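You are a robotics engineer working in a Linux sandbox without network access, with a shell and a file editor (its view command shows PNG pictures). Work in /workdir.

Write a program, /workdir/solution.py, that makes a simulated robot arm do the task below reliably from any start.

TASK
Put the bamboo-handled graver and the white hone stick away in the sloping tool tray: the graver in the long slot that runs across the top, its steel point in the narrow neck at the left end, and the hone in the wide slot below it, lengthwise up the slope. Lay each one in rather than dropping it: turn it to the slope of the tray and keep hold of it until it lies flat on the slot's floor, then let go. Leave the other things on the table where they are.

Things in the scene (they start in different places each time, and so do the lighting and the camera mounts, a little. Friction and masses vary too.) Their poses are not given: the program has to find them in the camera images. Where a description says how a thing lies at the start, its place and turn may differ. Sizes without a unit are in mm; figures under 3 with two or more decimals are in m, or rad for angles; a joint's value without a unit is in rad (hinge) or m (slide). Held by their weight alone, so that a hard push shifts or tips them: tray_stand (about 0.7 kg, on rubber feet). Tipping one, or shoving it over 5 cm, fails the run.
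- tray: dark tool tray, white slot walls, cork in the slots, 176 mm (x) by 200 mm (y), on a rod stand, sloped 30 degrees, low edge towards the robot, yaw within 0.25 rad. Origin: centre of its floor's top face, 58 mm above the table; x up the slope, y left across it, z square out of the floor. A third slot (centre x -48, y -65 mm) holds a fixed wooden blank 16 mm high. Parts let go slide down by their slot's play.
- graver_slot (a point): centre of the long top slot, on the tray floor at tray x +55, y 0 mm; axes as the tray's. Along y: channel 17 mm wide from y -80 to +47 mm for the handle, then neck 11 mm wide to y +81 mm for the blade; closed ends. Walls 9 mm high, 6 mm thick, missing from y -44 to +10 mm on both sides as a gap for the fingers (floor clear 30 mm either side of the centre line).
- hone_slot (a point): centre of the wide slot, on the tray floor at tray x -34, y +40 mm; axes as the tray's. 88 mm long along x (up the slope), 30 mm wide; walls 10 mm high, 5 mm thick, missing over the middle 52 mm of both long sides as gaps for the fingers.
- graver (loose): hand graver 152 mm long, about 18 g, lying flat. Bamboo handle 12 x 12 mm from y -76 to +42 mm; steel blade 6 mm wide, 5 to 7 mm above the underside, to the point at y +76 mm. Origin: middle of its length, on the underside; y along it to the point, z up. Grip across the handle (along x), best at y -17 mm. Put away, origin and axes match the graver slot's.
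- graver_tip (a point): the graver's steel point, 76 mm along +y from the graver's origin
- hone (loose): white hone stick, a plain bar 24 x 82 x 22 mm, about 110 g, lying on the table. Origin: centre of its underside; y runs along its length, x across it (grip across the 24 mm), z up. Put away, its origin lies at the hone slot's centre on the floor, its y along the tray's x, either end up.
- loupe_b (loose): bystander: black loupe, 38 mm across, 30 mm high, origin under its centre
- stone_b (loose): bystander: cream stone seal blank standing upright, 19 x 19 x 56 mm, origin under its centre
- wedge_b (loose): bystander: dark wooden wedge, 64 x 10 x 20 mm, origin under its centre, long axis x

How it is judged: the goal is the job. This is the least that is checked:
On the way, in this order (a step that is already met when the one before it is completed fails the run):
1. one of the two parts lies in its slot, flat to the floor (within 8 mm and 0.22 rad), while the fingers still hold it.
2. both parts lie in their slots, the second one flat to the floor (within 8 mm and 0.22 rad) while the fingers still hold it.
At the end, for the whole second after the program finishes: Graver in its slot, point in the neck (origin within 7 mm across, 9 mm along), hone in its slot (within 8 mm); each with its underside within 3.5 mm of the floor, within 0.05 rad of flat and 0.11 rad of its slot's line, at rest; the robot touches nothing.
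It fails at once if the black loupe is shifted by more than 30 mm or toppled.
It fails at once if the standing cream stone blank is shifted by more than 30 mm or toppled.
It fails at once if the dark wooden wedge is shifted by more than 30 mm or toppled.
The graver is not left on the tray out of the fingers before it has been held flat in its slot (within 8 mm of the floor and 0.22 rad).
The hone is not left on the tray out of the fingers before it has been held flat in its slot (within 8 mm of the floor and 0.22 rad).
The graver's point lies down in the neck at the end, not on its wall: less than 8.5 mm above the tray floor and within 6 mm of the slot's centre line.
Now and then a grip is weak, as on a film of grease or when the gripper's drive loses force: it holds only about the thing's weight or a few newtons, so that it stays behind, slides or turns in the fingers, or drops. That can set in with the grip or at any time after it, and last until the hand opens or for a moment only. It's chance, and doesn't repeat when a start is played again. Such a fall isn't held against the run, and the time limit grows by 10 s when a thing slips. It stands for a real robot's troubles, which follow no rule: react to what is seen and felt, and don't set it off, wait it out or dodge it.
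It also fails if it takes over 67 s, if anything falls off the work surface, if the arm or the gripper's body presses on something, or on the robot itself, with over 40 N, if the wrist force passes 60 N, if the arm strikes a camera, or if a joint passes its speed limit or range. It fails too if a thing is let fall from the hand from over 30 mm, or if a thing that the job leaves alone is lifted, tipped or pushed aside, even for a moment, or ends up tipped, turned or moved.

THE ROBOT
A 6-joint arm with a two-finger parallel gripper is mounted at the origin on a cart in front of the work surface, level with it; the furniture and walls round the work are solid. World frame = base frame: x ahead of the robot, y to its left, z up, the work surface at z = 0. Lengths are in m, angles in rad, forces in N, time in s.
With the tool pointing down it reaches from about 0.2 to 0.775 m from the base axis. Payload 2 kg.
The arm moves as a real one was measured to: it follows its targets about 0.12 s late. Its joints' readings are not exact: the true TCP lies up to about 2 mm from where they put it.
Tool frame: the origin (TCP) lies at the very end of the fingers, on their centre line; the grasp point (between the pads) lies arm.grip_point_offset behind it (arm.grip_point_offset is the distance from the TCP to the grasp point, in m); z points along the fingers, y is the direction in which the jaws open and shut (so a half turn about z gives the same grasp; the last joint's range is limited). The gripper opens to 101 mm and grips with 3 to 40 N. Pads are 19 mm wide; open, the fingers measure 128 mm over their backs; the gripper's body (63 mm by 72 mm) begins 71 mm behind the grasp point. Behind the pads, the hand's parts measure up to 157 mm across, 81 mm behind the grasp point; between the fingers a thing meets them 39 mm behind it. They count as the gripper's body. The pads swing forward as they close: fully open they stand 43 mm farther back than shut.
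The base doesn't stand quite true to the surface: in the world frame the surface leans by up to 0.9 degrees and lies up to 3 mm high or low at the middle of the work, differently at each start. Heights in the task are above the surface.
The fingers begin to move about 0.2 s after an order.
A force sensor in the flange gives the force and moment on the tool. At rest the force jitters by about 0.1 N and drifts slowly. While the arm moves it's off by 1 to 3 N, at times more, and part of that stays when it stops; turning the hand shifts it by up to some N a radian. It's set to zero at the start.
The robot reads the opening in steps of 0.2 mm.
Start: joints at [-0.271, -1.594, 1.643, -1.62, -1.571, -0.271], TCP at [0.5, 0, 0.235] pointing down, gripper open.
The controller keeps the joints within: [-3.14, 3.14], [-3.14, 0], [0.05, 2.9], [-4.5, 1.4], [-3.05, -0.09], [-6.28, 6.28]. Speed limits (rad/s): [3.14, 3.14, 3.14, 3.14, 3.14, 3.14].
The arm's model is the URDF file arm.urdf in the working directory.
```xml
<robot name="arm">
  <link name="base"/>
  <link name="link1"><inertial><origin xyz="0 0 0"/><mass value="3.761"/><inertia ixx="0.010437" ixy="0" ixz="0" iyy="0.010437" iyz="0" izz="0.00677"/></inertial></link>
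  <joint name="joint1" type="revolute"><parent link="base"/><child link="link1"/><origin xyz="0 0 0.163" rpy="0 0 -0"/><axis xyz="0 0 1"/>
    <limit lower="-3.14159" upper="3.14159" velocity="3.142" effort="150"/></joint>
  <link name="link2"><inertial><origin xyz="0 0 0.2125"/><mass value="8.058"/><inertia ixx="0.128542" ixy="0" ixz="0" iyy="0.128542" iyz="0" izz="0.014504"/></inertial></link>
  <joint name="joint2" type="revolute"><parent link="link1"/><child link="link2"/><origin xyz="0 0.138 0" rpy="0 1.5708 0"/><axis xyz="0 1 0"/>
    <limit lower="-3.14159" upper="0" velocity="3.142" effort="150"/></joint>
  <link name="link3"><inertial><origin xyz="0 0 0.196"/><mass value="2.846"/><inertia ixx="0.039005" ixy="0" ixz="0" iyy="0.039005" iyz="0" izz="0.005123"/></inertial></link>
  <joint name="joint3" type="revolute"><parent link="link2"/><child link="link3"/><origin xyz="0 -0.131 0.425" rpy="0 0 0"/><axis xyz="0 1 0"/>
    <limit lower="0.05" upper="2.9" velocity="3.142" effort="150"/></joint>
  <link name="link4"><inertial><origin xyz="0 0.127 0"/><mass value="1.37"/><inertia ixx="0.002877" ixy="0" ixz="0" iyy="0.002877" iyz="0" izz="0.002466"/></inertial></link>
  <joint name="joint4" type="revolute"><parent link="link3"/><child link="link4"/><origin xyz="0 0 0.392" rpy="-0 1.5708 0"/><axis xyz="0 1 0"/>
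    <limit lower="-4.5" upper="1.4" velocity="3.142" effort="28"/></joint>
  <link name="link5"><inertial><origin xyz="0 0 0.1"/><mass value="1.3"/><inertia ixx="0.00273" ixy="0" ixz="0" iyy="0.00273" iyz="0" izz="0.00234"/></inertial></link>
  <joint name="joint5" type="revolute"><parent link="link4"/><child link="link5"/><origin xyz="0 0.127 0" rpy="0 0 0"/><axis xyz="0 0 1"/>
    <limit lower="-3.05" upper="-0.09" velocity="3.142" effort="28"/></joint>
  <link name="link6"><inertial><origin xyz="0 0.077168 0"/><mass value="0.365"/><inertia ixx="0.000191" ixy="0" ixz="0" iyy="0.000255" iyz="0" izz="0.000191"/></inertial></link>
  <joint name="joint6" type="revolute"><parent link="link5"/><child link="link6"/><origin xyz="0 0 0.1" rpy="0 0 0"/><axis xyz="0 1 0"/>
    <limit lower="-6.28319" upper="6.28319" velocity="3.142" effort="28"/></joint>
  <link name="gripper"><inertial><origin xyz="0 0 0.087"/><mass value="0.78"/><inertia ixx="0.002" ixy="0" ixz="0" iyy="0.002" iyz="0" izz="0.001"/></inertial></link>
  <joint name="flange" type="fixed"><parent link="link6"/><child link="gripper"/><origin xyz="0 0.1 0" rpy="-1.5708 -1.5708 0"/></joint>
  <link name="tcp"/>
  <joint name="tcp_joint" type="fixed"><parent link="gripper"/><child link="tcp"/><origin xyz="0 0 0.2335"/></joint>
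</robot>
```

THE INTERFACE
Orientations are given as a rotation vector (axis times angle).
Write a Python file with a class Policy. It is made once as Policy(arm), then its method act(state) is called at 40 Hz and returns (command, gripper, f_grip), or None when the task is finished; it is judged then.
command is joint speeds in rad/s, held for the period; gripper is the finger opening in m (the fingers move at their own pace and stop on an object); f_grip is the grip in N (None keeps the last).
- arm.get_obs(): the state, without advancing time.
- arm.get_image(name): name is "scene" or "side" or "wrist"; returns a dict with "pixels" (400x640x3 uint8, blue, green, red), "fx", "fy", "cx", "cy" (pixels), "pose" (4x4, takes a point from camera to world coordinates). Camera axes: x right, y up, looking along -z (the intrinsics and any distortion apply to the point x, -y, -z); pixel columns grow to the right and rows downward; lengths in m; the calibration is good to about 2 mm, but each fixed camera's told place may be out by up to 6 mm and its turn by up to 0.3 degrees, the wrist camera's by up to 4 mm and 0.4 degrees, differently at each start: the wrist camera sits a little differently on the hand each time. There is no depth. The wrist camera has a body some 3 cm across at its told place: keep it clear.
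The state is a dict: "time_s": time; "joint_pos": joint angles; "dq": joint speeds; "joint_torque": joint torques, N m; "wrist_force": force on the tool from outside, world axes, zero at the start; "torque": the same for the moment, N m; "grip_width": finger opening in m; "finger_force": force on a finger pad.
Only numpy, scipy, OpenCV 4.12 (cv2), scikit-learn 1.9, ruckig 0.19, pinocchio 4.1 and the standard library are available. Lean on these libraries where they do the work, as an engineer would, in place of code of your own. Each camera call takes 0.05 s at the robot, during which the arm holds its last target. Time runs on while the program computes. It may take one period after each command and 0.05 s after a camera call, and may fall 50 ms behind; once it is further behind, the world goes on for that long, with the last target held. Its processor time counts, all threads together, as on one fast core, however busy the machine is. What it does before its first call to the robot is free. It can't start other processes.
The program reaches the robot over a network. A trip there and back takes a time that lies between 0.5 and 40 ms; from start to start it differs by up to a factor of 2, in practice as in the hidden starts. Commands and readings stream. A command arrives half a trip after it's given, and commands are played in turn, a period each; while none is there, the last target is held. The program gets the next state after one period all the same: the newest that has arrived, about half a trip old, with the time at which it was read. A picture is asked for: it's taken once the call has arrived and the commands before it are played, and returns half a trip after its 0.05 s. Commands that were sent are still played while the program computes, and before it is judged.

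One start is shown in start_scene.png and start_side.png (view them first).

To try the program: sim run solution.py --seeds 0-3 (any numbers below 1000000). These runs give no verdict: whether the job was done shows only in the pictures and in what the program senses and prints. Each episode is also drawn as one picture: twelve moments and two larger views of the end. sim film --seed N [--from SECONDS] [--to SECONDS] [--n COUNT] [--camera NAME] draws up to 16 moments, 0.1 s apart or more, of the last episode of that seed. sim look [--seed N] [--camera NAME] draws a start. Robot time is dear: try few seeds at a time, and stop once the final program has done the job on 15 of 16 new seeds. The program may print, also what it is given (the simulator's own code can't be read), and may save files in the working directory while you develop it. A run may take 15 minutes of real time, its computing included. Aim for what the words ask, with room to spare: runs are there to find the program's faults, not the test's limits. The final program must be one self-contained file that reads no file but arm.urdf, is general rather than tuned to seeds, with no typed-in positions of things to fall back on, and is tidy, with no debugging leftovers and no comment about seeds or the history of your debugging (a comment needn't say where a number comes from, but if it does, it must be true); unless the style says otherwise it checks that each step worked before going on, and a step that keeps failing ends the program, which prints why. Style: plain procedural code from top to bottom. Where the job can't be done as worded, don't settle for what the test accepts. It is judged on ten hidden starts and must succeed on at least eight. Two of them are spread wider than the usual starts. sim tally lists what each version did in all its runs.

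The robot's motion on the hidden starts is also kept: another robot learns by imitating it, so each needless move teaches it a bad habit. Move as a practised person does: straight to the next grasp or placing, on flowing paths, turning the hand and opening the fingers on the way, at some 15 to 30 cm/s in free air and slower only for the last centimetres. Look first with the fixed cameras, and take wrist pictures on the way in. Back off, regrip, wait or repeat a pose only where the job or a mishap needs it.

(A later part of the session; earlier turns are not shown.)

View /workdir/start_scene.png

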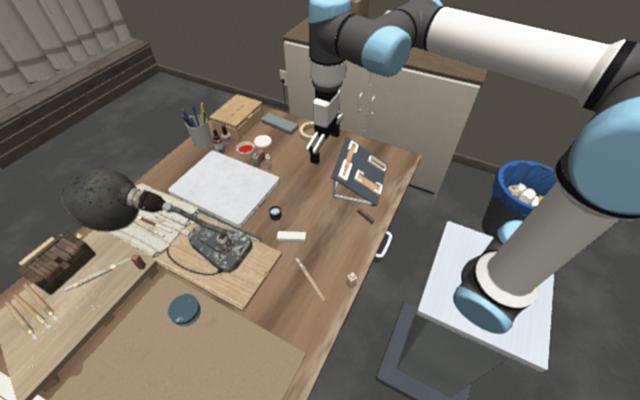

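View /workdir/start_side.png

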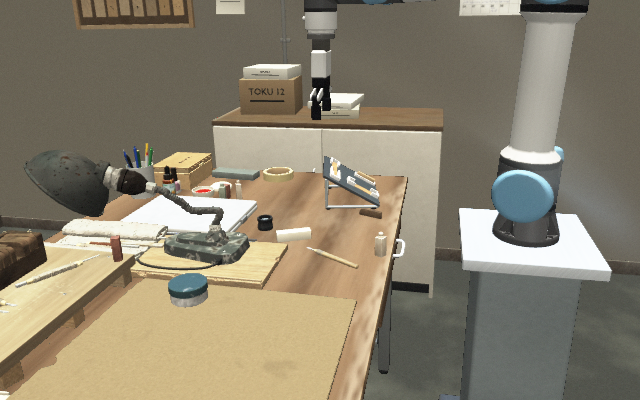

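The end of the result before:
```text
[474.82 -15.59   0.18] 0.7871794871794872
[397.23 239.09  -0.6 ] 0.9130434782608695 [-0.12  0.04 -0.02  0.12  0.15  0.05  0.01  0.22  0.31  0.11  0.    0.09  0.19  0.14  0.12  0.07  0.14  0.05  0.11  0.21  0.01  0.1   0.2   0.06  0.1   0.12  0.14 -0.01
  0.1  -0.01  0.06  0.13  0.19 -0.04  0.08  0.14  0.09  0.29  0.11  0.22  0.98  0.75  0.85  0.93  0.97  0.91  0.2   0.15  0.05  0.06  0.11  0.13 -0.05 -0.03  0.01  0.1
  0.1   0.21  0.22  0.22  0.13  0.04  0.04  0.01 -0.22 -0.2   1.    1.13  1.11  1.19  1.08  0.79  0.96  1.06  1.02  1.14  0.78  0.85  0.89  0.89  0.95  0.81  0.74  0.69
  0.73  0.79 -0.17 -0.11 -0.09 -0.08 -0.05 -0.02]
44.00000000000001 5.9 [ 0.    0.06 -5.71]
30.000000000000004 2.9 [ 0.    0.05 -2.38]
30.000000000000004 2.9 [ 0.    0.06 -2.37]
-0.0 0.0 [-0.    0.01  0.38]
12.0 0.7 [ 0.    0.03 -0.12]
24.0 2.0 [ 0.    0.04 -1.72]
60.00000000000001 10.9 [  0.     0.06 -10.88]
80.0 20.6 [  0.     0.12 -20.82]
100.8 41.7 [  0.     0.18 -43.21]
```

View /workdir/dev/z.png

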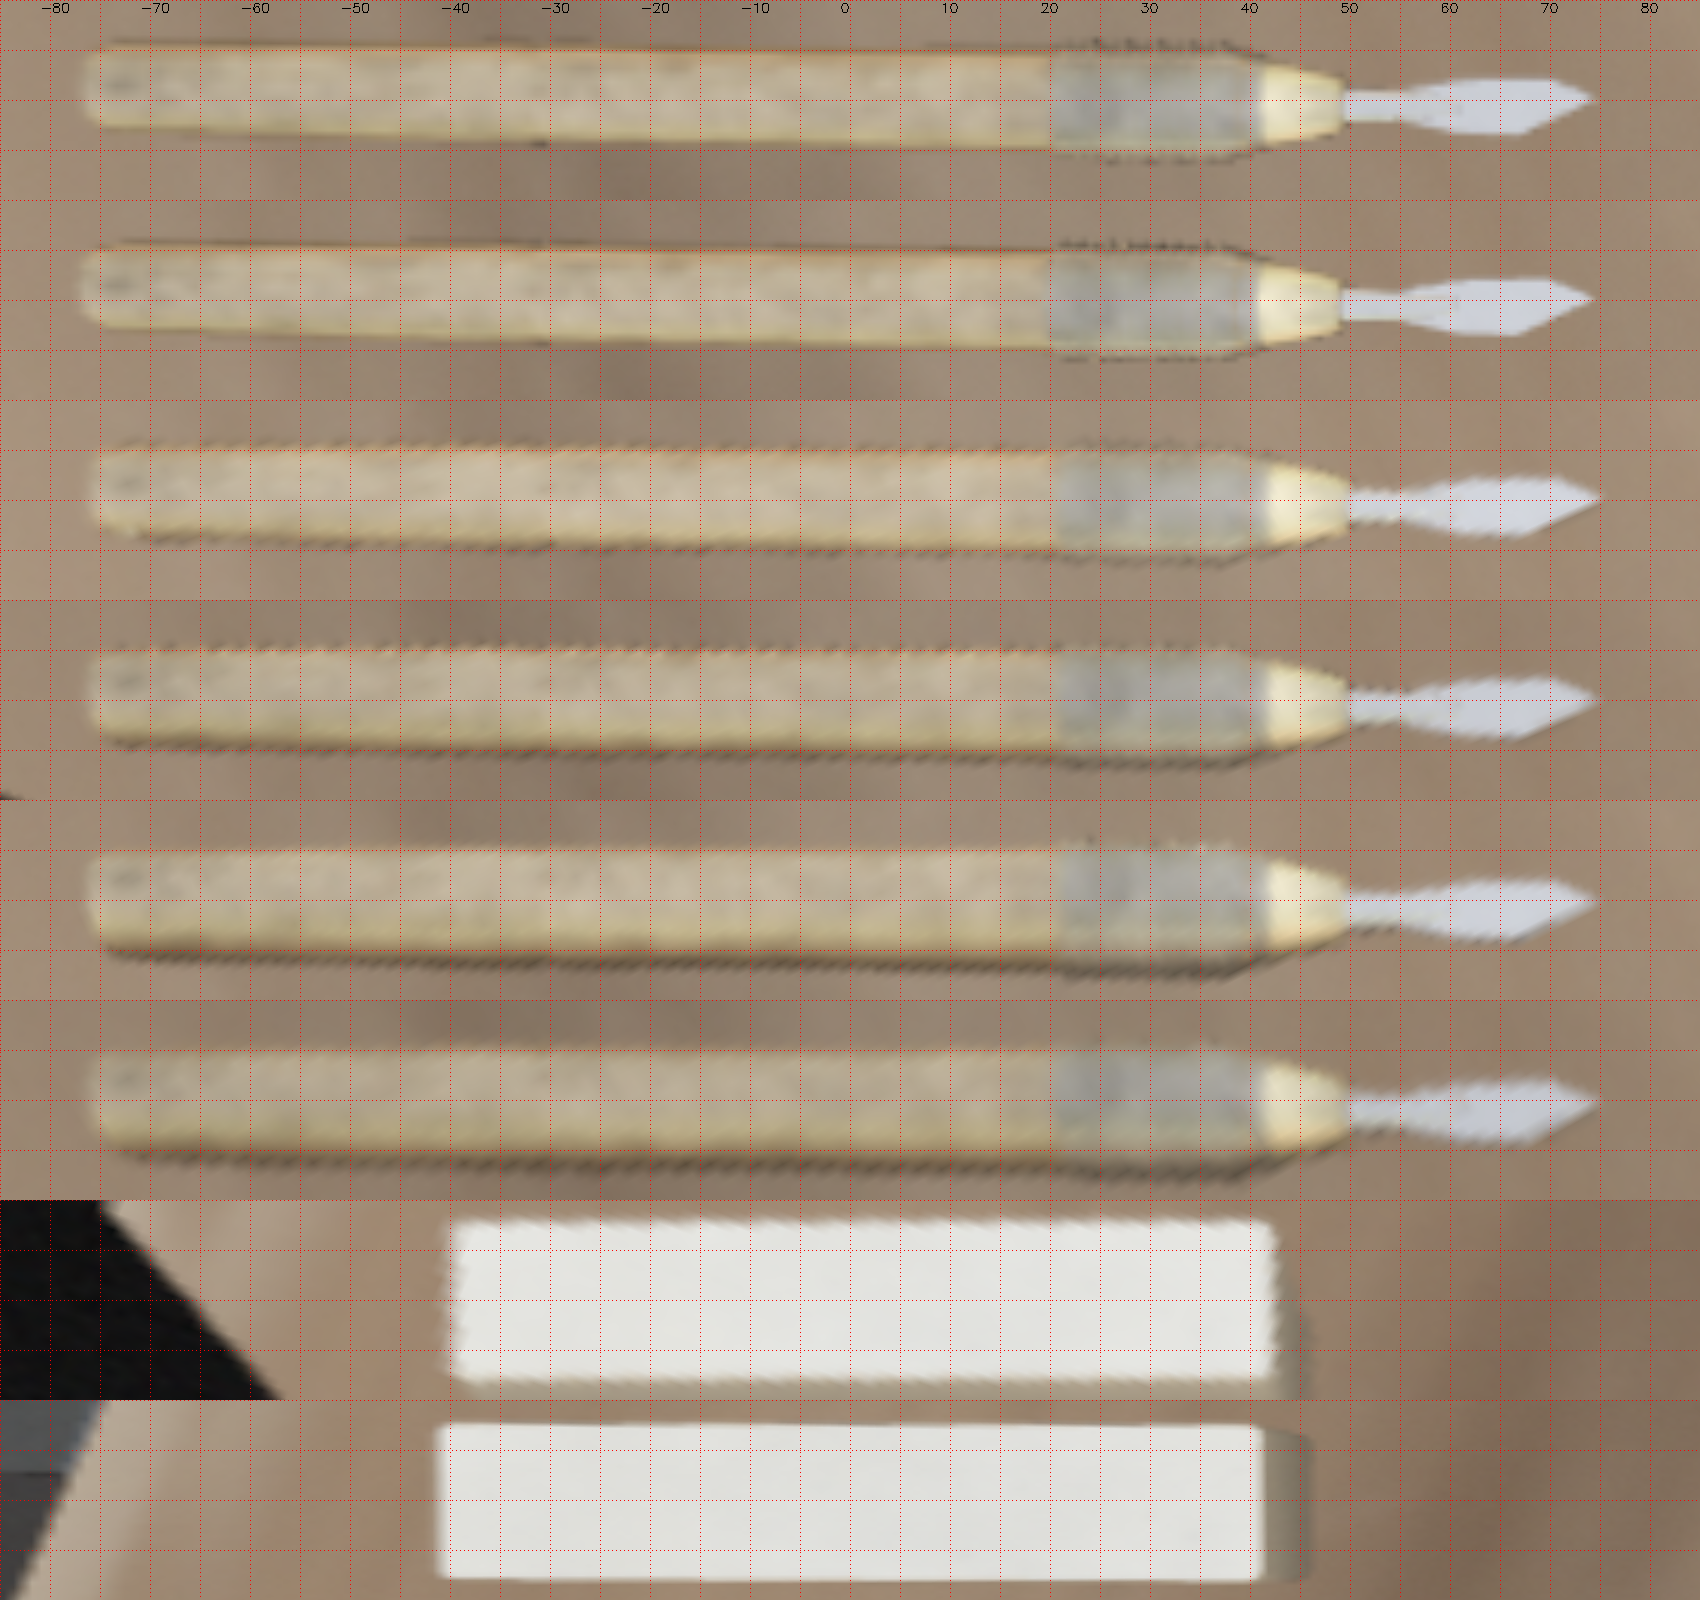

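```bash
cd /workdir; cat > solution.py <<'E'
"""Put the hone and the graver away in the sloping tool tray.

Things are found by matching contrast patterns in the pictures and then fitting
their outlines. The same fit, run on the open fingers, calibrates the wrist camera.
Hand motion is a sum of overlapping smooth strokes, so corners are rounded and
corrections are added without stopping. The job is the generator `put_away`, which
yields one command per control period.

Poses are 4x4 matrices in metres; shapes are written down in millimetres.
"""
from itertools import product
from types import SimpleNamespace

import cv2
import numpy as np
import pinocchio as pin

cv2.setNumThreads(1)

MM = 0.001
PERIOD = 0.025
SPEED = 0.19            # mean hand speed of a stroke in free air, m/s
TURN_SPEED = 1.3        # mean turning speed, rad/s
JOINT_SPEED = 2.8       # cap on commanded joint speeds, rad/s
TABLE_CLEARANCE = 0.07  # travel height, above the tallest bystander
TRAY_CLEARANCE = 0.035
PICK_HEIGHT = 0.09      # where the straight way down to a part begins
LAY_HEIGHT = 0.065      # where the straight way down to a slot begins
TRIES = 4


class Mishap(Exception):
    """A step went wrong; the part is looked for and taken up again."""


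class GiveUp(Exception):
    """The job cannot go on."""


# ---------------------------------------------------------------- geometry

def pose(place=(0, 0, 0), turn=(0, 0, 0)):
    matrix = np.eye(4)
    matrix[:3, :3] = pin.exp3(np.array(turn, float))
    matrix[:3, 3] = place
    return matrix


def inverse(matrix):
    return np.linalg.inv(matrix)


def apply(matrix, points):
    return points @ matrix[:3, :3].T + matrix[:3, 3]


def raised(matrix, height):
    """A hand pose drawn back along the fingers."""
    return matrix @ pose((0, 0, -height))


def grid(xs, ys, zs):
    return np.stack(np.meshgrid(xs, ys, zs), -1).reshape(-1, 3).astype(float)


def span(half, step):
    count = round(half / step)
    return np.arange(-count, count + 1) * step


def tip_setback(opening):
    """How far the swinging fingertips stand behind the TCP."""
    link, offset = 0.055, 0.003
    return np.sqrt(link**2 - offset**2) - np.sqrt(link**2 - (opening / 2 + offset)**2)


# ---------------------------------------------------------------- shapes

def edge(start, end, outward, facing=(-1, 1), step=4):
    """Rows of point, direction, bright-to-dark direction, and the range of
    cosines between that direction and the line of sight in which the edge shows."""
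    start, end = np.array(start, float), np.array(end, float)
    length = np.linalg.norm(end - start)
    count = max(1, round(length / step))
    share = 0.5 + ((np.arange(count) + 0.5) / count - 0.5) * max(1 - 2 / length, 0.5)
    rest = np.r_[(end - start) / length, np.divide(outward, np.linalg.norm(outward)), facing]
    return np.hstack([(start + np.outer(share, end - start)) * MM, np.tile(rest, (count, 1))])


def wall_edges(corners, height):
    """Outer edges of a wall, corners anticlockwise. A face seen at a grazing
    angle is left out, as its top and its foot blur together."""
    edges = []
    for a, b in zip(corners, corners[1:]):
        outward = (b[1] - a[1], a[0] - b[0], 0)
        for z, facing in ((height, (-1, 0.03)), (height, (0.3, 1)), (0, (0.3, 1))):
            edges.append(edge((*a, z), (*b, z), outward, facing))
    return np.vstack(edges)


def flat_edges(corners, height, step=4):
    """Edges of a level outline, corners anticlockwise."""
    return np.vstack([edge((*a, height), (*b, height), (b[1] - a[1], a[0] - b[0], 0), step=step)
                      for a, b in zip(corners, corners[1:])])


def pattern(pairs):
    """Pairs of points, the first of which looks brighter than the second."""
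    return np.array(pairs, float) * MM


SIDES = (-1, 1)

OPEN_HAND = SimpleNamespace(
    signed=True,
    edges=np.vstack([
        edge(np.multiply(a, (1, s, 1)), np.multiply(b, (1, s, 1)), np.multiply(out, (1, s, 1)), step=2)
        for s in SIDES for a, b, out in (
            ((9.5, 50.4, -43), (-9.5, 50.4, -43), (0, 1, 0)),
            ((-9.5, 50.4, -43), (-9.5, 50.4, -57), (0, 1, 0)),
            ((9.3, 53, -43.2), (9.5, 62, -43.1), (0, 0, -1)),
            ((8.35, 63.85, -46), (8.1, 64.1, -70), (0, -1, 0)),
            ((8.9, 69.3, -86.6), (12.9, 27.1, -98.5), (0, 0, 1)),
            ((12.9, 27.1, -98.5), (13.5, 31.4, -111.2), (0, -1, 0)))]))

TRAY = SimpleNamespace(
    name="tray", signed=True, channel=2, contrast=0.5,
    edges=np.vstack([
        wall_edges([(69.5, 10), (69.5, 87), (40.5, 87), (40.5, 10)], 9),
        wall_edges([(40.5, -44), (40.5, -86), (69.5, -86), (69.5, -44)], 9),
        wall_edges([(-8, 20), (15, 20), (15, 60), (-8, 60)], 10),
        wall_edges([(-60, 60), (-83, 60), (-83, 20), (-60, 20)], 10),
        flat_edges([(-55, 25), (-13, 25)], 0), flat_edges([(-13, 55), (-55, 55)], 0),
        flat_edges([(46.5, 6), (46.5, -40)], 0), flat_edges([(63.5, -40), (63.5, 6)], 0)]),
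    pattern=pattern(
        [((55 + 8 * s, y, 9), (55 + 25 * s, y, 0)) for s in SIDES for y in (-70, -50, 20, 45, 75)]
        + [((55, 80 * s, 9), (55, 96 * s, 0)) for s in SIDES]
        + [((x, 40 + 10 * s, 4), (x, 40 + 31 * s, 0)) for s in SIDES for x in (-70, -45, -20, 5)]
        + [((8, y, 9), (26, y, 0)) for y in (28, 52)]
        + [((x, -58, 10), (x, -38, 0)) for x in (-70, -25)]
        + [((-20, y, 10), (0, y, 0)) for y in (-58, -72)]))
TRAY_ON_TABLE = pose((0, 0, 0.058), (0, -np.pi / 6, 0))
TRAY_HALF_SIZE = np.array([88, 100]) * MM

HONE = SimpleNamespace(
    name="hone", signed=False, channel=0, contrast=0.5, symmetric=True,
    width=24 * MM, height=22 * MM, box=grid((-12, 12), (-41, 41), (0, 22)) * MM,
    slot=pose(np.array([-34, 40, 0]) * MM, (0, 0, -np.pi / 2)),
    grip_y=0, gap=(-26 * MM, 26 * MM), tip_height=4 * MM, opening=44 * MM, force=20,
    edges=flat_edges([(12, -41), (12, 41), (-12, 41), (-12, -41), (12, -41)], 22, step=3),
    pattern=pattern(
        [((7 * s, y, 22), (18 * s, y, 22)) for s in SIDES for y in (-34, -17, 0, 17, 34)]
        + [((x, 36 * s, 22), (x, 47 * s, 22)) for s in SIDES for x in (-6, 0, 6)]))

GRAVER = SimpleNamespace(
    name="graver", signed=False, channel=0, contrast=0.22, symmetric=False,
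    width=12 * MM, height=12 * MM, box=grid((-6, 6), (-76, 76), (0, 12)) * MM,
    slot=pose(np.array([55, 0.5, 0]) * MM),
    grip_y=-17 * MM, gap=(-44 * MM, 10 * MM), tip_height=2.5 * MM, opening=28 * MM, force=15,
    edges=np.vstack([
        flat_edges([(2.8, -72), (3.7, -55), (4.3, -30), (5, 19)], 6, step=6),
        flat_edges([(-4.7, 19), (-5.1, -30), (-5.5, -72)], 6, step=6),
        flat_edges([(2, 51), (2, 56), (3.4, 62), (3.4, 68), (-0.2, 76),
                    (-2.1, 71.5), (-2.1, 62), (-1, 56), (-1, 51)], 6, step=2),
        flat_edges([(-4.5, -76), (1.5, -76)], 6, step=1),
        flat_edges([(-3, 21), (3, 21)], 11, step=1.5),
        flat_edges([(-3, 42.5), (3, 42.5)], 10, step=1.2),
        flat_edges([(-1.5, 50.5), (2.5, 50.5)], 8, step=1)]),
    pattern=pattern(
        [((0, y, 7), (10 * s, y, 6)) for s in SIDES for y in (-68, -50, -30, -10, 10, 30, 45, 62, 68)]
        + [((0, -71, 6), (0, -82, 6)), ((0, -66, 6), (0, -88, 6))]
        + [((0, 69, 6), (0, 81, 6)), ((0, 63, 6), (0, 87, 6))]
        + [((0, 66, 6), (0, -66, 8)), ((0, 61, 6), (0, -55, 8)), ((0, 64, 6), (0, 5, 10))]))


# ---------------------------------------------------------------- vision

def pixel(picture, local):
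    """Pixel of points given in camera coordinates."""
    depth = np.maximum(-local[..., 2], 1e-3)
    return np.stack([picture["cx"] + picture["fx"] * local[..., 0] / depth,
                     picture["cy"] - picture["fy"] * local[..., 1] / depth], -1)


def project(picture, points):
    return pixel(picture, apply(inverse(picture["pose"]), points))


def sample(image, pixels, outside=0.0):
    return cv2.remap(image, pixels.astype(np.float32), None, cv2.INTER_LINEAR,
                     borderMode=cv2.BORDER_CONSTANT, borderValue=outside)


def prepare(picture):
    picture["smooth"] = cv2.GaussianBlur(picture["pixels"].astype(np.float32), (0, 0), 0.7)
    picture["hidden"] = np.zeros(picture["pixels"].shape[:2], np.uint8)
    return picture


def hide(picture, points):
    """Mark what lies behind the hull of these points as unseen."""
    hull = cv2.convexHull(np.clip(project(picture, points), -5000, 5000).astype(np.int32))
    cv2.fillConvexPoly(picture["hidden"], hull, 255)
    cv2.polylines(picture["hidden"], [hull], True, 255, 3)


def hide_hand(picture, opening):
    half, back = opening / 2 / MM, tip_setback(opening) / MM
    finger = grid((-10, 10), (half, half + 14), (-back, -back - 31))
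    links = np.vstack([grid((-10, 12), (half + 1, half + 28), (-back - 33, -back - 50)),
                       grid((-10, 13), (4, 34), (-115,))])
    body = grid((-18, 18), (-33, 33), (-97, -140))
    for shape, side in product((finger, links, body), SIDES):
        hide(picture, apply(picture["hand"], shape * (1, side, 1) * MM))


def match(picture, thing, frames, shifts):
    """Best (score, pose) of the thing's pattern over every frame moved by every shift."""
    light = np.log(picture["smooth"][..., thing.channel] + 10)
    light[picture["hidden"] > 0] = np.nan
    camera = inverse(picture["pose"])
    moves = (shifts @ camera[:3, :3].T).astype(np.float32)[:, None]
    best = (-np.inf, None)
    for frame in frames:
        points = apply(camera @ frame, thing.pattern.reshape(-1, 3)).astype(np.float32)
        seen = sample(light, pixel(picture, moves + points), np.nan)
        steps = np.clip((seen[:, ::2] - seen[:, 1::2]) / thing.contrast, -1, 1)
        scores = np.nan_to_num(steps).mean(1)
        top = scores.argmax()
        if scores[top] > best[0]:
            best = (scores[top], pose(shifts[top]) @ frame)
    return best


def match_near(picture, thing, guess, reach, step, turns=(0,)):
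    """Match within `reach` of a guess, in the thing's own xy plane."""
    shifts = grid(span(reach, step), span(reach, step), (0,)) @ guess[:3, :3].T
    return match(picture, thing, [guess @ pose(turn=(0, 0, turn)) for turn in turns], shifts)


def measure_edges(picture, thing, place, reach):
    """Seek each visible edge point within `reach` pixels across its edge.
    Returns the points found, their pixels and normals, and the number sought."""
    edges, camera = thing.edges, inverse(picture["pose"]) @ place
    sight = inverse(camera)[:3, 3] - edges[:, :3]
    facing = (sight * edges[:, 6:9]).sum(1) / np.linalg.norm(sight, axis=1)
    at, along, out = (pixel(picture, apply(camera, edges[:, :3] + 1e-4 * nudge))
                      for nudge in (0, edges[:, 3:6], edges[:, 6:9]))
    normal = (along - at)[:, ::-1] * (1, -1)
    normal *= (np.sign(((out - at) * normal).sum(1)) / np.linalg.norm(normal, axis=1))[:, None]
    visible = ((edges[:, 9] <= facing) & (facing <= edges[:, 10])
               & (sample(picture["hidden"], at[None], 255)[0] == 0))
    offsets = span(reach + 1.5, 0.5)
    profile = sample(picture["smooth"], at[:, None] + offsets[:, None] * normal[:, None], (np.nan,) * 3)
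    slope = np.nan_to_num(profile[:, :-4] - profile[:, 4:]) / 2
    slope = slope[..., 1] if thing.signed else np.linalg.norm(slope, axis=2)
    before, middle, after, offsets = slope[:, :-2], slope[:, 1:-1], slope[:, 2:], offsets[3:-3]
    peaks = np.where((middle >= before) & (middle > after) & (middle > 3), middle, 0)
    best = (np.sqrt(peaks) * np.exp(-0.5 * (offsets / reach)**2)).argmax(1)
    rows = np.flatnonzero(visible & peaks.any(1))
    a, b, c = (values[rows, best[rows]] for values in (before, middle, after))
    distance = offsets[best[rows]] + 0.25 * (a - c) / (a - 2 * b + c)
    return edges[rows, :3], at[rows] + distance[:, None] * normal[rows], normal[rows], visible.sum()


def fit(picture, thing, guess, spread, reaches=(7, 5, 3, 2, 2)):
    """Fit the thing's edges to the picture. `spread` is the doubt in the guess along
    and about its axes. Returns the share of the edges that agree, and the pose."""
    stiffness = 1 / np.square(spread)
    camera = inverse(picture["pose"]) @ guess
    change = np.zeros(6)
    for reach in reaches:
        points, pixels, normals, sought = measure_edges(
            picture, thing, guess @ pose(change[:3], change[3:]), reach)

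        def misfit(x):
            return ((pixel(picture, apply(camera @ pose(x[:3], x[3:]), points)) - pixels) * normals).sum(1)

        error = misfit(change)
        jacobian = np.stack([(misfit(change + 1e-5 * axis) - error) / 1e-5 for axis in np.eye(6)], 1)
        step, weight = np.zeros(6), np.ones(len(error))
        for _ in range(5):
            weighted = jacobian.T * weight
            step = -np.linalg.solve(weighted @ jacobian + np.diag(stiffness),
                                    weighted @ error + stiffness * change)
            weight = 1 / (1 + (3 * (error + jacobian @ step) / reach)**2)**2
        change += step
    agreeing = (np.abs(misfit(change)) < 1.2).sum()
    return agreeing / max(sought, len(thing.edges) / 6), guess @ pose(change[:3], change[3:])


def confirm(pictures, thing, candidates):
    """The candidate pose that the cameras agree on best, as (mean score, pose).
    Each camera may shift it a little, as none is calibrated exactly."""
    best = (-np.inf, None)
    for candidate in candidates:
        views = [match_near(picture, thing, candidate, 0.01, 0.002, span(0.05, 0.05))
                 for picture in pictures]
        score = np.mean([view[0] for view in views])
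        if score > best[0]:
            best = (score, max(views, key=lambda view: view[0])[1])
    return best


def work_area(step):
    """Points of the table within the arm's reach."""
    points = grid(np.arange(0.26, 0.72, step), np.arange(-0.5, 0.5, step), (0,))
    return points[np.linalg.norm(points, axis=1) < 0.76]


def find_tray(pictures):
    frames = [pose(turn=(0, 0, yaw)) @ TRAY_ON_TABLE for yaw in span(0.36, 0.12)]
    candidates = [match(picture, TRAY, frames, work_area(0.009))[1] for picture in pictures]
    score, tray = confirm(pictures, TRAY, candidates)
    if score < 0.35:
        raise GiveUp("the tray is not to be seen")
    return tray


def over_tray(tray, points, margin):
    """Which points lie within the tray's outline seen from above, and its height there."""
    heights = tray[2, 3] - (points[..., :2] - tray[:2, 3]) @ tray[:2, 2] / tray[2, 2]
    local = apply(inverse(tray), np.concatenate([points[..., :2], heights[..., None]], -1))
    return (np.abs(local[..., :2]) < TRAY_HALF_SIZE + margin).all(-1), heights


def find_part(pictures, part, plane, places):
    """Look for a part lying on a plane, with its origin near one of `places`."""
    turns = np.arange(0, np.pi if part.symmetric else 2 * np.pi, 0.08)
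    frames = [pose(-plane[:3, 3]) @ plane @ pose(turn=(0, 0, turn)) for turn in turns]
    candidates = []
    for picture in pictures:
        light = np.log(picture["smooth"][..., part.channel] + 10)
        size = int(2 * part.width * picture["fx"] / np.linalg.norm(picture["pose"][:3, 3] - places.mean(0))) + 5
        ridges = cv2.morphologyEx(light, cv2.MORPH_TOPHAT, np.ones((size, size), np.uint8))
        ridges[picture["hidden"] > 0] = 0
        brightness = sample(ridges, project(picture, places + plane[:3, 2] * part.pattern[0, 0, 2])[:, None])[:, 0]
        bright = places[brightness > part.contrast / 2]
        if len(bright):
            candidates.append(match(picture, part, frames, bright)[1])
    return confirm(pictures, part, candidates)
E
cat > dev/t1.py <<'E'
import sys,pickle,time;sys.path.insert(0,'.')
from solution import *
np.set_printoptions(precision=1,suppress=True,linewidth=170)
m0=np.load('dev/mount0.npy');O=[]
for i in range(19):
    d=pickle.load(open(f'dev/s{i}.pkl','rb'));P=[prepare(d[n]) for n in('scene','side','wrist')];w=P[2]
    w['hand']=w['pose']@inverse(m0);t=time.time()
    q,H=fit(w,OPEN_HAND,w['hand'],[.003]*3+[.004]*3,(18,12,8,4,3,2));w['pose']=w['hand']@inverse(H)@w['pose'];hide_hand(w,.1008)
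    t0=time.time();T=find_tray(P);t1=time.time()
    pl=work_area(.004);pl=pl[~over_tray(T,pl,0)[0]]
    h=find_part(P,HONE,np.eye(4),pl);t2=time.time();g=find_part(P,GRAVER,np.eye(4),pl);t3=time.time()
    print(i,round(q,2),((inverse(w['hand'])@w['pose']-m0)[:3,3]*1000),round(confirm(P,TRAY,[T])[0],2),round(h[0],2),round(g[0],2),np.array([t0-t,t1-t0,t2-t1,t3-t2])*1000)
    o=[]
    for p in(P[0],w):
        im=p['pixels'].copy();im[p['hidden']>0,2]=120
        for th,X in((TRAY,T),(HONE,h[1]),(GRAVER,g[1])):
            for u in project(p,apply(X,th.edges[::2,:3])):cv2.circle(im,tuple(np.round(u).astype(int)),0,(0,0,255),-1)
        cv2.circle(im,tuple(project(p,apply(g[1],np.array([0,.076,.006]))).astype(int)),4,(255,0,0),1)
        o.append(im)
    O.append(np.hstack([o[0][100:400,220:420],cv2.resize(o[1],(480,300))]))
O+=[O[0]*0]*2
cv2.imwrite('dev/z.png',np.vstack([np.hstack(O[3*k:3*k+3]) for k in range(7)]))
E
python dev/t1.py
```

View /workdir/dev/z.png

```text
0 1.0 [ 1.2 -0.8  3.3] 0.66 0.92 1.0 [  5.6 178.7 213.3 818.5]
1 1.0 [-1.4  0.5  3.4] 0.88 0.95 0.98 [  5.3 167.2 240.1 944.7]
2 1.0 [2.3 0.5 1.8] 0.81 0.8 0.98 [  5.  136.4 216.4 818.1]
3 1.0 [0.6 3.6 2.6] 0.74 0.93 0.97 [  5.2 132.8 183.2 698.7]
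4 1.0 [-1.2  0.9 -1.3] 0.94 0.93 0.89 [  4.9 131.5 226.  813.5]
5 1.0 [-3.2 -0.2 -0.2] 0.89 0.98 0.88 [  4.6 135.6 248.1 869.2]
6 1.0 [-1.2 -0.5  4.6] 0.96 0.96 0.99 [  5.  135.2 226.1 759.5]
7 1.0 [-0.9  2.3  2.6] 0.89 0.96 0.87 [  4.4 121.4 233.7 752.4]
8 1.0 [0.  2.5 2.8] 0.93 0.97 0.99 [  4.4 120.1 195.3 757.5]
9 1.0 [-0.6 -0.6  3.2] 0.7 0.95 0.97 [  5.3 136.3 179.6 670. ]
10 1.0 [1.9 3.2 0.3] 0.77 0.94 0.98 [  4.6 138.8 170.4 688. ]
11 1.0 [-2.5  0.7  4.1] 0.89 0.98 0.99 [  4.4 122.6 211.2 777.8]
12 1.0 [2.6 0.4 1. ] 0.89 0.84 0.95 [  4.9 127.9 212.1 812.1]
13 1.0 [-0.7 -0.8  3.8] 0.85 0.94 0.99 [  4.7 128.8 219.1 749.5]
14 1.0 [ 1.  -0.4  2.9] 0.89 0.97 0.91 [  4.7 138.9 187.2 726.7]
15 1.0 [1.  1.8 4.2] 0.78 0.98 0.98 [  4.9 126.2 213.8 767.2]
16 1.0 [-3.4  1.7  4.1] 0.9 0.84 0.96 [  5.1 131.5 211.7 710.2]
17 1.0 [0.5 2.7 2.3] 0.83 0.9 0.98 [  4.6 123.2 227.4 840.5]
18 1.0 [1.1 0.1 4.8] 0.88 0.97 0.95 [  5.2 136.3 203.1 806.3]
```

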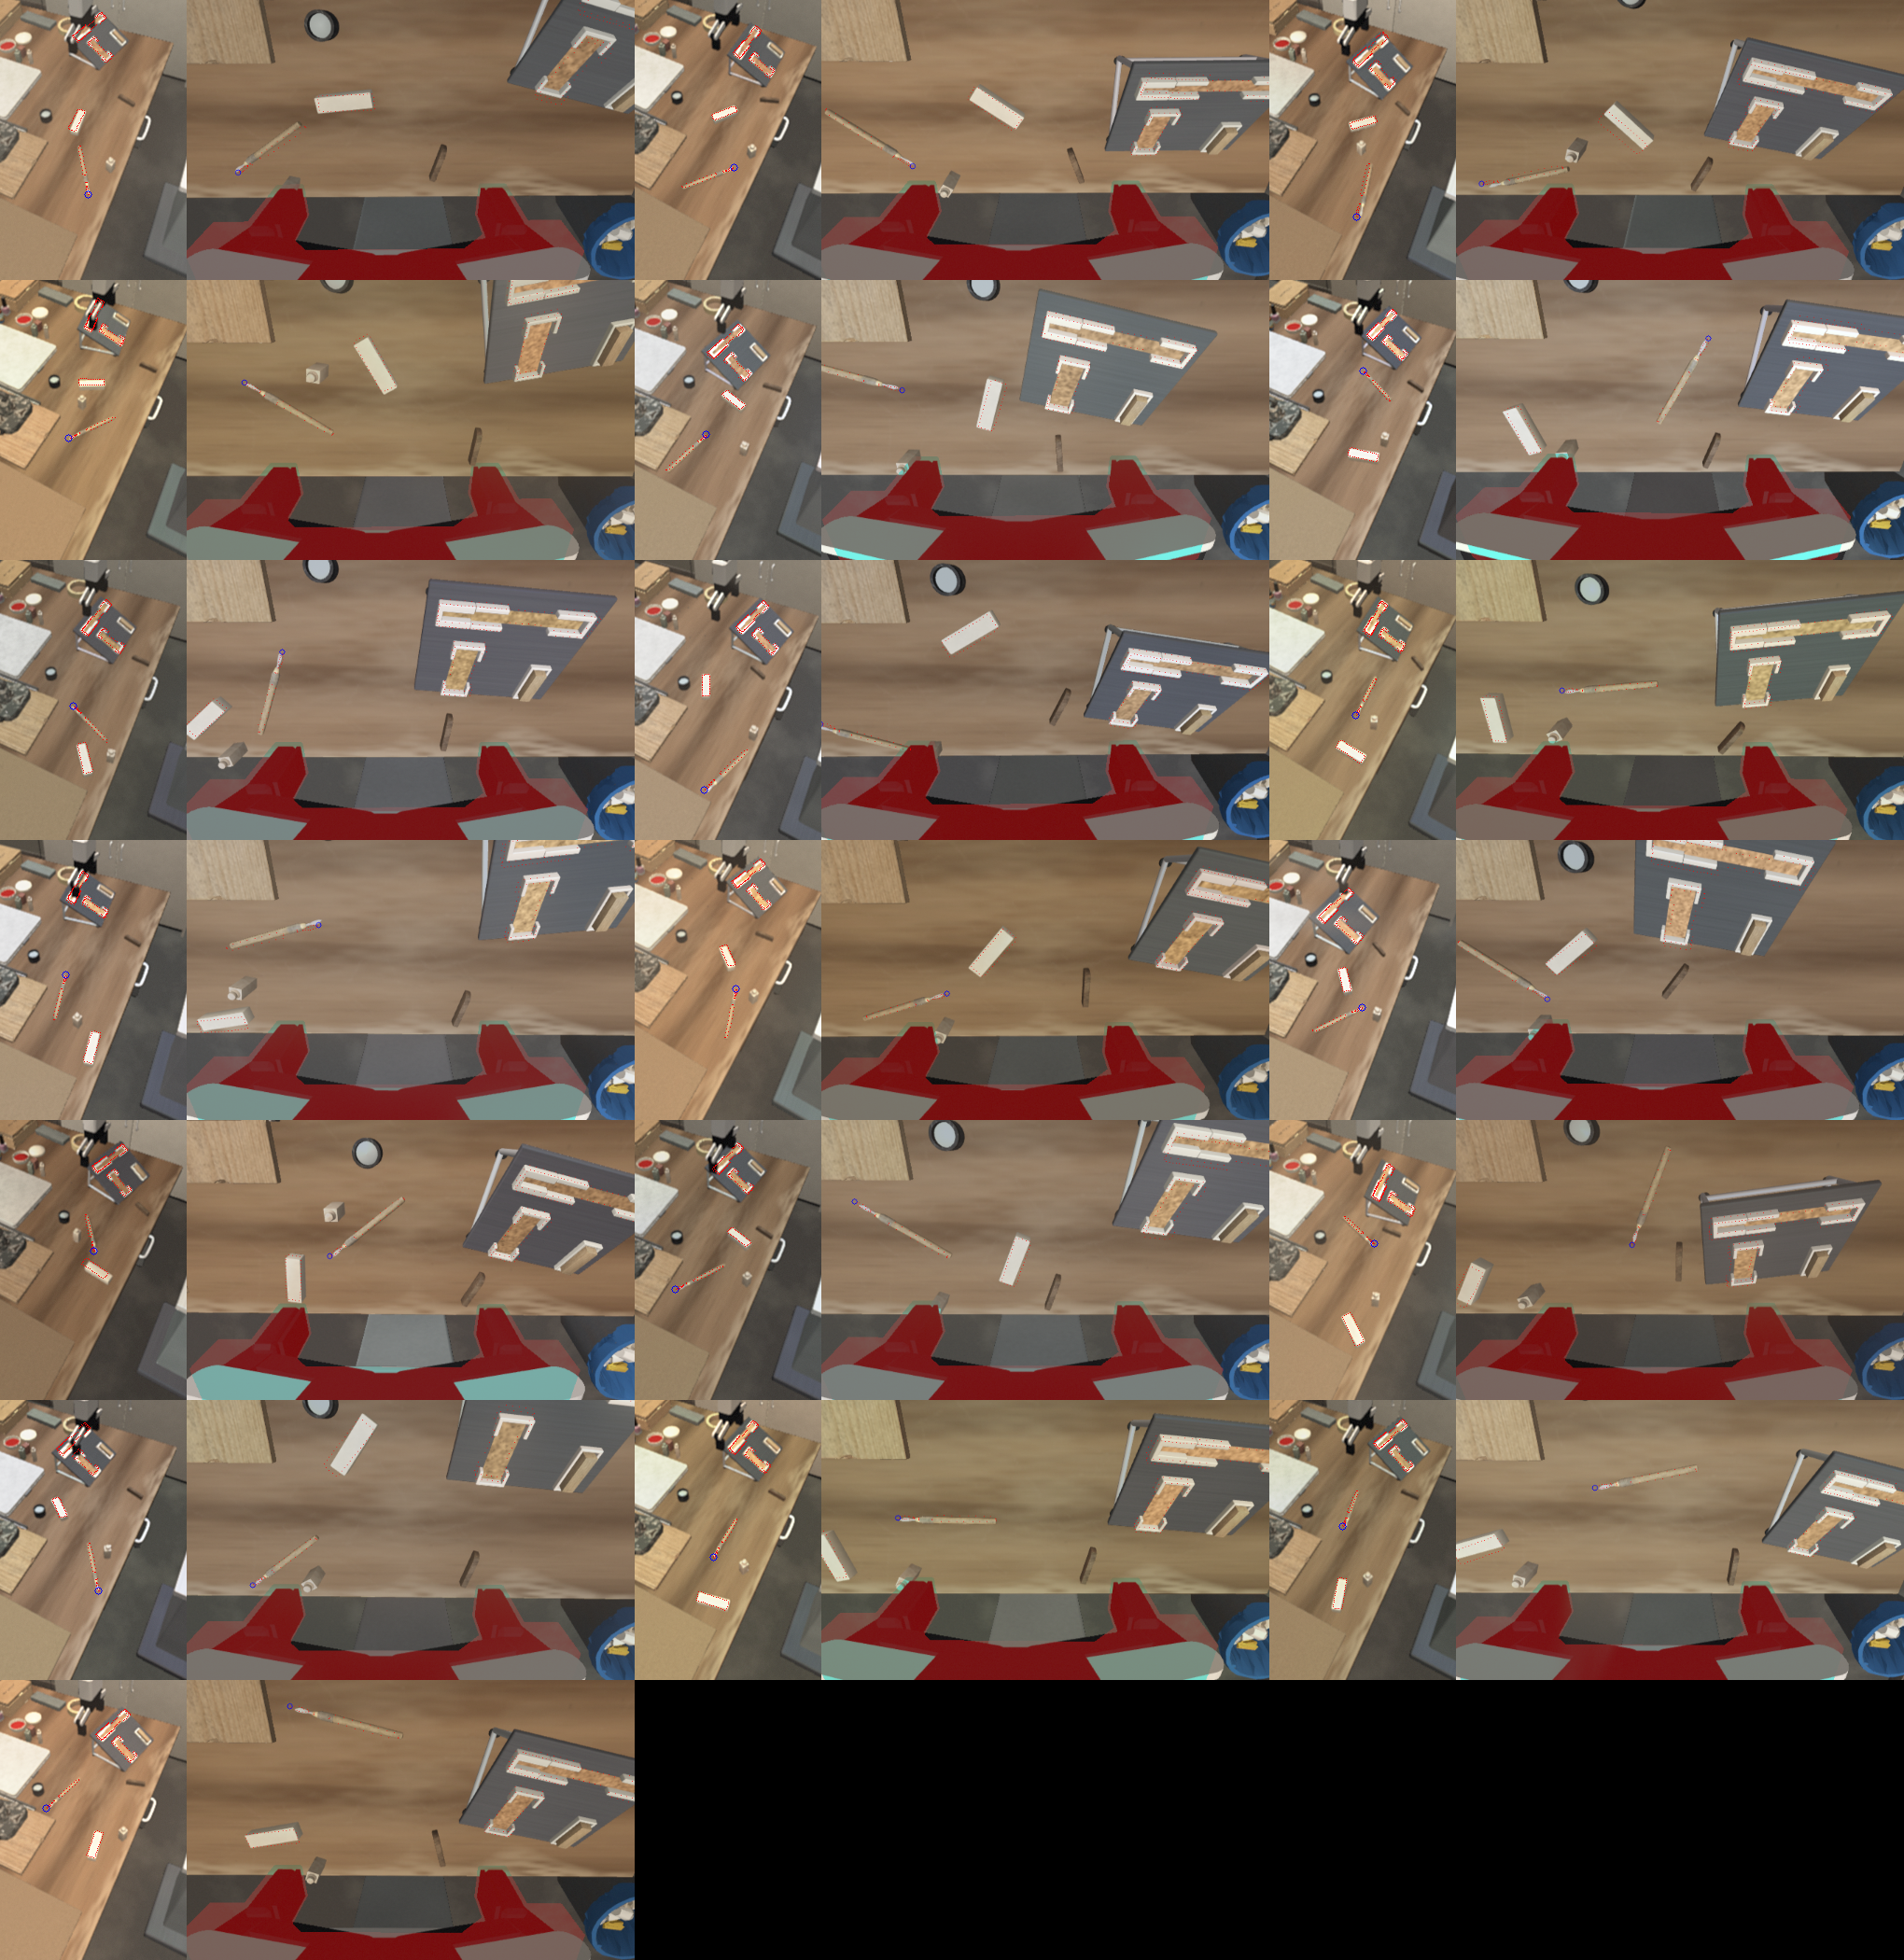

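```bash
cd /workdir; cat >> solution.py <<'E'


def search(bot, pictures, part):
    """Where the part lies: on the table, or after a fall on the tray or its walls."""
    places = work_area(0.004)
    places = places[~over_tray(bot.tray, places, 0)[0]]
    found = [find_part(pictures, part, np.eye(4), places)]
    if part.name in bot.handled:
        for height in (0, 0.009):
            places = grid(span(TRAY_HALF_SIZE[0], 0.004), span(TRAY_HALF_SIZE[1], 0.004), (height,))
            found.append(find_part(pictures, part, bot.tray, apply(bot.tray, places)))
    score, place = max(found, key=lambda result: result[0])
    if score < 0.5:
        raise GiveUp(f"the {part.name} is not to be seen")
    return place


# ---------------------------------------------------------------- arm
# A hand pose is planned as six coordinates: place, tilt about x and y, and yaw.

DOWN = pose(turn=(np.pi, 0, 0))


def hand_pose(coords):
    return pose(coords[:3], (coords[3], coords[4], 0)) @ pose(turn=(0, 0, coords[5])) @ DOWN


def hand_coords(hand, near_yaw):
    """Coordinates of a hand pose, with the yaw nearest `near_yaw` that the last joint allows."""
    axis = np.cross((0, 0, 1), -hand[:3, 2])
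    tilt = axis / np.sinc(np.arccos(np.clip(-hand[2, 2], -1, 1)) / np.pi)
    level = pose(turn=-tilt) @ hand
    yaws = np.arctan2(level[1, 0], level[0, 0]) + 2 * np.pi * np.arange(-1, 2)
    yaws = yaws[np.abs(yaws) < 5]
    return np.r_[hand[:3, 3], tilt[:2], yaws[np.abs(yaws - near_yaw).argmin()]]


def forward(bot, joints):
    pin.framesForwardKinematics(bot.model, bot.data, joints)
    return bot.data.oMf[bot.tcp].homogeneous


def solve_joints(bot, hand):
    joints = bot.joints
    for _ in range(3):
        now = forward(bot, joints)
        error = np.r_[hand[:3, 3] - now[:3, 3], pin.log3(hand[:3, :3] @ now[:3, :3].T)]
        jacobian = pin.computeFrameJacobian(bot.model, bot.data, joints, bot.tcp, pin.LOCAL_WORLD_ALIGNED)
        joints = joints + np.linalg.solve(jacobian, error)
    if np.any(joints < bot.model.lowerPositionLimit) or np.any(joints > bot.model.upperPositionLimit):
        raise GiveUp("the goal is out of reach")
    return joints


def hand_now(bot):
    return forward(bot, bot.state["joint_pos"])


def planned(bot, time=np.inf):
    """The commanded coordinates at a time; by default, once all strokes have ended."""
    coords = bot.origin.copy()
    for start, duration, change, arc in bot.strokes:
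        share = 0.5 - 0.5 * np.cos(np.pi * np.clip((time - start) / duration, 0, 1))
        coords += share * change
        coords[2] += 4 * share * (1 - share) * arc
    return coords


def stroke(bot, hand, duration, arc=0):
    """Add a stroke that starts now and makes the motion end at `hand`."""
    end = planned(bot)
    bot.strokes.append((bot.clock, duration, hand_coords(hand, end[5]) - end, arc))


def halt(bot):
    bot.origin, bot.strokes = planned(bot, bot.clock), []


def stay(bot):
    """Hold the hand where it is, giving up the lead that the command has on it."""
    bot.origin, bot.strokes = hand_coords(hand_now(bot), planned(bot, bot.clock)[5]), []


def tick(bot):
    """Send one command, and watch the wrist and the fingers."""
    bot.clock += PERIOD
    speeds = (solve_joints(bot, hand_pose(planned(bot, bot.clock))) - bot.joints) / PERIOD
    speeds /= max(1, np.abs(speeds).max() / JOINT_SPEED)
    bot.joints = bot.joints + speeds * PERIOD
    yield speeds, bot.opening, bot.force
    bot.forces.append(bot.state["wrist_force"])
    if bot.part and bot.state["grip_width"] < bot.part.width - 0.005:
        raise Mishap("it slipped out of the fingers")


def wait(bot, duration):
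    for _ in range(round(duration / PERIOD)):
        yield from tick(bot)


def wrist_force(bot, periods=2):
    return np.mean(bot.forces[-periods:], axis=0)


def wait_for_touch(bot, duration, zero, limit):
    """Let the motion run; stop it and return True if the hand is pushed back."""
    for _ in range(round(duration / PERIOD)):
        yield from tick(bot)
        if (zero - wrist_force(bot)) @ hand_now(bot)[:3, 2] > limit:
            stay(bot)
            return True
    return False


def arc_height(bot, start, end):
    """How far a straight move must be arched to clear the tray and the things on the table."""
    points = np.vstack([grid((-10, 10), (-35, 35), (0,)), grid((-13, 13), (-55, 55), (-35,))]) * MM
    if bot.part:
        points = np.vstack([points, apply(bot.held, bot.part.box)])
    arc = 0
    for share in np.linspace(0.1, 0.9, 9):
        places = apply(hand_pose(start + share * (end - start)), points)
        inside, heights = over_tray(bot.tray, places, 0.015)
        floor = np.where(inside, heights + TRAY_CLEARANCE, TABLE_CLEARANCE)
        arc = max(arc, (floor - places[:, 2]).max() / (4 * share * (1 - share)))
    return min(arc, 0.12)


def travel(bot, hand):
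    """Start a move through free air; returns its duration."""
    start = planned(bot)
    end = hand_coords(hand, start[5])
    arc = arc_height(bot, start, end)
    length = np.hypot(np.linalg.norm(end[:3] - start[:3]), 2 * arc)
    duration = max(length / SPEED, np.linalg.norm(end[3:] - start[3:]) / TURN_SPEED, 0.6)
    stroke(bot, hand, duration, arc)
    return duration


def withdraw(bot, height):
    """Draw the hand back along the fingers, far enough for the next stroke to set in."""
    stroke(bot, raised(hand_pose(planned(bot)), height), 0.75)
    yield from wait(bot, 0.5)


def turn_to(bot, *hands):
    """The total yaw of going through these hand poses."""
    yaws = [planned(bot)[5]]
    for hand in hands:
        yaws.append(hand_coords(hand, yaws[-1])[5])
    return np.abs(np.diff(yaws)).sum()


# ---------------------------------------------------------------- looking

def first_pictures(bot):
    """Pictures from all cameras; the open fingers show how the wrist camera really sits."""
    pictures = [prepare(bot.arm.get_image(name)) for name in ("scene", "side", "wrist")]
    wrist, hand = pictures[-1], hand_now(bot)
    share, seen = fit(wrist, OPEN_HAND, hand, [0.003] * 3 + [0.004] * 3, (18, 12, 8, 4, 3, 2))
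    if share < 0.6:
        raise GiveUp("the fingers are not where the wrist camera should see them")
    bot.told_mount = inverse(hand) @ wrist["pose"]
    bot.mount = inverse(seen) @ wrist["pose"]
    correct_wrist(bot, wrist)
    return pictures


def correct_wrist(bot, picture):
    picture["hand"] = picture["pose"] @ inverse(bot.told_mount)
    picture["pose"] = picture["hand"] @ bot.mount
    hide_hand(picture, bot.state["grip_width"])
    return picture


def wrist_picture(bot):
    return correct_wrist(bot, prepare(bot.arm.get_image("wrist")))


def see_tray(bot, picture):
    """Refine the tray's pose; returns whether it showed well enough."""
    guess = match_near(picture, TRAY, bot.tray, 0.012, 0.003, span(0.06, 0.03))[1]
    share, tray = fit(picture, TRAY, guess, [0.005] * 3 + [0.01, 0.01, 0.04])
    if share > 0.6:
        bot.tray = tray
    return share > 0.6


def see_part(bot, picture, part, guess):
    """Refine the pose of a lying part from the wrist camera."""
    turns = span(0.1, 0.033)
    if not part.symmetric:
        turns = np.r_[turns, turns + np.pi]
    score, guess = match_near(picture, part, guess, 0.016, 0.002, turns)
    share, place = fit(picture, part, guess, [0.004, 0.004, 0.003, 0.005, 0.005, 0.05])
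    if score < 0.5 or share < 0.5:
        raise Mishap("it is not where it was seen")
    return place


def see_held(bot, picture):
    """Update the part's pose in the hand. Between the pads it can only slide and pitch."""
    part = bot.part
    spread = [0.0003, 0.004, 0.003, 0.05, 0.001, 0.003]
    share, seen = fit(picture, part, picture["hand"] @ bot.held, spread, (5, 3, 2, 2))
    seen = inverse(picture["hand"]) @ seen
    hide(picture, apply(picture["hand"] @ seen, part.box))
    return share, seen


# ---------------------------------------------------------------- the job

def grips(part):
    """The part's pose in the hand, for the two ways round of gripping it."""
    depth = part.tip_height + tip_setback(part.width)
    return [inverse(pose((0, part.grip_y, 2 * part.tip_height - depth), (0, 0, turn)) @ DOWN)
            for turn in (np.pi / 2, -np.pi / 2)]


def slots(bot, part):
    """The poses in which the part is put away."""
    turns = (0, np.pi) if part.symmetric else (0,)
    return [bot.tray @ part.slot @ pose(turn=(0, 0, turn)) for turn in turns]


def nearest(bot, hands):
    return min(hands, key=lambda hand: turn_to(bot, hand))


def pick(bot, part, place):
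    """Take up the part that lies at about `place`."""
    held, _ = min(product(grips(part), slots(bot, part)), key=lambda way: turn_to(
        bot, place @ inverse(way[0]), way[1] @ inverse(way[0])))
    bot.opening = part.opening
    duration = travel(bot, raised(place @ inverse(held), PICK_HEIGHT))
    yield from wait(bot, duration - 0.3)
    stroke(bot, place @ inverse(held), 1.2)
    yield from wait(bot, 0.3)

    place = see_part(bot, wrist_picture(bot), part, place)
    held = min(grips(part), key=lambda grip: turn_to(bot, place @ inverse(grip)))
    stroke(bot, place @ inverse(held), 0.5)
    zero = wrist_force(bot, 8)
    if (yield from wait_for_touch(bot, 0.85, zero, 8)):
        raise Mishap("the fingers met something on the way down")

    bot.opening, bot.force = 0, part.force
    bot.handled.add(part.name)
    for _ in range(round(1.2 / PERIOD)):
        yield from tick(bot)
        if bot.state["finger_force"] > 0.6 * part.force:
            break
    if abs(bot.state["grip_width"] - part.width) > 0.003:
        raise Mishap("the fingers did not close on it")
    bot.part, bot.held = part, inverse(hand_now(bot)) @ place
    bot.held = held


def lay(bot, part):
    """Carry the part to its slot and lower it until it lies on the floor."""
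    yield from withdraw(bot, PICK_HEIGHT)
    see_held(bot, wrist_picture(bot))
    goal = nearest(bot, [slot @ inverse(bot.held) for slot in slots(bot, part)])
    duration = travel(bot, raised(goal, LAY_HEIGHT))
    yield from wait(bot, duration - 0.25)
    stroke(bot, raised(goal, 0.002), 1.15)
    yield from wait(bot, 0.25)

    picture = wrist_picture(bot)
    see_held(bot, picture)
    if not see_tray(bot, picture):
        raise GiveUp("the tray is not where it was seen")
    goal = nearest(bot, [slot @ inverse(bot.held) for slot in slots(bot, part)])
    stroke(bot, raised(goal, 0.002), 0.45)
    if (yield from wait_for_touch(bot, 0.9, wrist_force(bot, 8), 7)):
        raise GiveUp("early touch")
    stroke(bot, raised(goal, -0.003), 1.0)
    if not (yield from wait_for_touch(bot, 1.2, wrist_force(bot, 4), 2.5)):
        raise GiveUp("no touch")
    picture = wrist_picture(bot)
    see_held(bot, picture)
    see_tray(bot, picture)


def release(bot, part):
    bot.part, bot.opening = None, part.opening
    yield from wait(bot, 0.35)
    yield from withdraw(bot, LAY_HEIGHT)
    wrist_picture(bot)


def put_away(bot):
    pictures = first_pictures(bot)
    bot.tray = find_tray(pictures)
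    see_tray(bot, pictures[-1])
    places = [search(bot, pictures, part) for part in (HONE, GRAVER)]
    for part, place in zip((HONE, GRAVER), places):
        yield from pick(bot, part, place)
        yield from lay(bot, part)
        yield from release(bot, part)
    yield from wait(bot, 0.3)


class Policy:
    def __init__(self, arm):
        model = pin.buildModelFromUrdf("arm.urdf")
        self.bot = SimpleNamespace(
            arm=arm, model=model, data=model.createData(), tcp=model.getFrameId("tcp"),
            clock=0.0, strokes=[], forces=[], force=None, part=None, held=None, handled=set())
        self.job = None

    def act(self, state):
        bot = self.bot
        bot.state = state
        if self.job is None:
            bot.joints, bot.opening = np.array(state["joint_pos"]), state["grip_width"]
            bot.origin = hand_coords(hand_now(bot), 0)
            self.job = put_away(bot)
        try:
            return next(self.job, None)
        except (GiveUp, Mishap) as reason:
            print(f"Giving up: {reason}.")
            return None
E
cat > dev/wrap.py <<'E'

# ---- dev logging
import pickle,time,traceback
np.set_printoptions(precision=1,suppress=True,linewidth=170)
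LOG=dict(pics=[],ticks=[],ev=[])
def vec(T): return np.r_[T[:3,3],pin.log3(T[:3,:3])]*1000
_P=Policy;_fit=fit;_prep=prepare;B=[None]
def prepare(p):
    b=B[0];p['t']=b.state['time_s'];p['width']=b.state['grip_width'];p['told']=p['pose'].copy();p['held']=b.held;p['part']=b.part.name if b.part else None;p['fits']=[]
    LOG['pics'].append(p);return _prep(p)
def fit(p,th,g,*a,**k):
    r=_fit(p,th,g,*a,**k);n=getattr(th,'name','hand');p['fits'].append((n,g,r[1],r[0]))
    if VERBOSE: print(f"{p['t']:.2f} fit {n} {r[0]:.2f} d",vec(inverse(g)@r[1]),'at',r[1][:3,3]*1000)
    return r
class Policy(_P):
    def act(s,st):
        B[0]=b=s.bot;t=time.process_time()
        try: r=_P.act(s,st)
        except Exception: traceback.print_exc(file=__import__('sys').stdout);r=None
        r=tamper(b,st,r) if r is not None else r
        LOG['ticks'].append((st,b.joints.copy(),b.opening,time.process_time()-t,b.part.name if b.part else None))
        if r is None:
            for p in LOG['pics']: p.pop('smooth',None)
            LOG.update(mount=getattr(b,'mount',None),tray=getattr(b,'tray',None))
            f=f'dev/log/{int(time.time()*1e3)%10**8}.pkl';pickle.dump(LOG,open(f,'wb'));print('LOG',f)
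        return r
VERBOSE=True
def tamper(b,st,r): return r
E
mkdir -p dev/log; cat > dev/go.sh <<'E'
#!/bin/bash
cd /workdir; cat solution.py dev/wrap.py $2 > dev/run.py; sim run dev/run.py --seeds $1 | tee dev/last.txt
grep -E '^seed .*: |LOG' dev/last.txt >> dev/index.txt
E
chmod +x dev/go.sh; dev/go.sh 5
```

```text
seed 5: ran (8.4 s, 1.32 s of it while the program computed)
  peaks (forces smoothed over 0.04 s; joint_speed as a share of its limit): {'wrist_N': 9.51, 'joint_speed': 0.31}
  printed:
    0.00 fit hand 1.00 d [ 3.3  0.2  0.2 -1.1  0.6  2.1] at [503.3  -0.2 234.7]
    0.00 fit tray 0.96 d [ -3.3   2.3   0.5   3.5   6.5 -10.3] at [ 501.8 -214.4   52.3]
    3.03 fit hone 1.00 d [  0.4   3.6  -1.2   1.    0.5 101.5] at [396.9 238.9  -1.2]
    4.84 fit hone 1.00 d [ 0.   1.6 -1.1 27.9  0.   1.9] at [395.5 238.5  45.7]
    7.04 fit hone 0.83 d [-0.1  0.7  0.2 15.9 -0.   1.2] at [ 446.  -164.4   89.3]
    7.04 fit tray 0.40 d [-2.   3.8  0.4  0.4 -1.4  0.9] at [ 497.4 -213.    50.1]
    Giving up: the tray is not where it was seen.
    LOG dev/log/14733886.pkl
seed 5 drawn, picture: /workdir/pics/film_22_5.png
1 run
```

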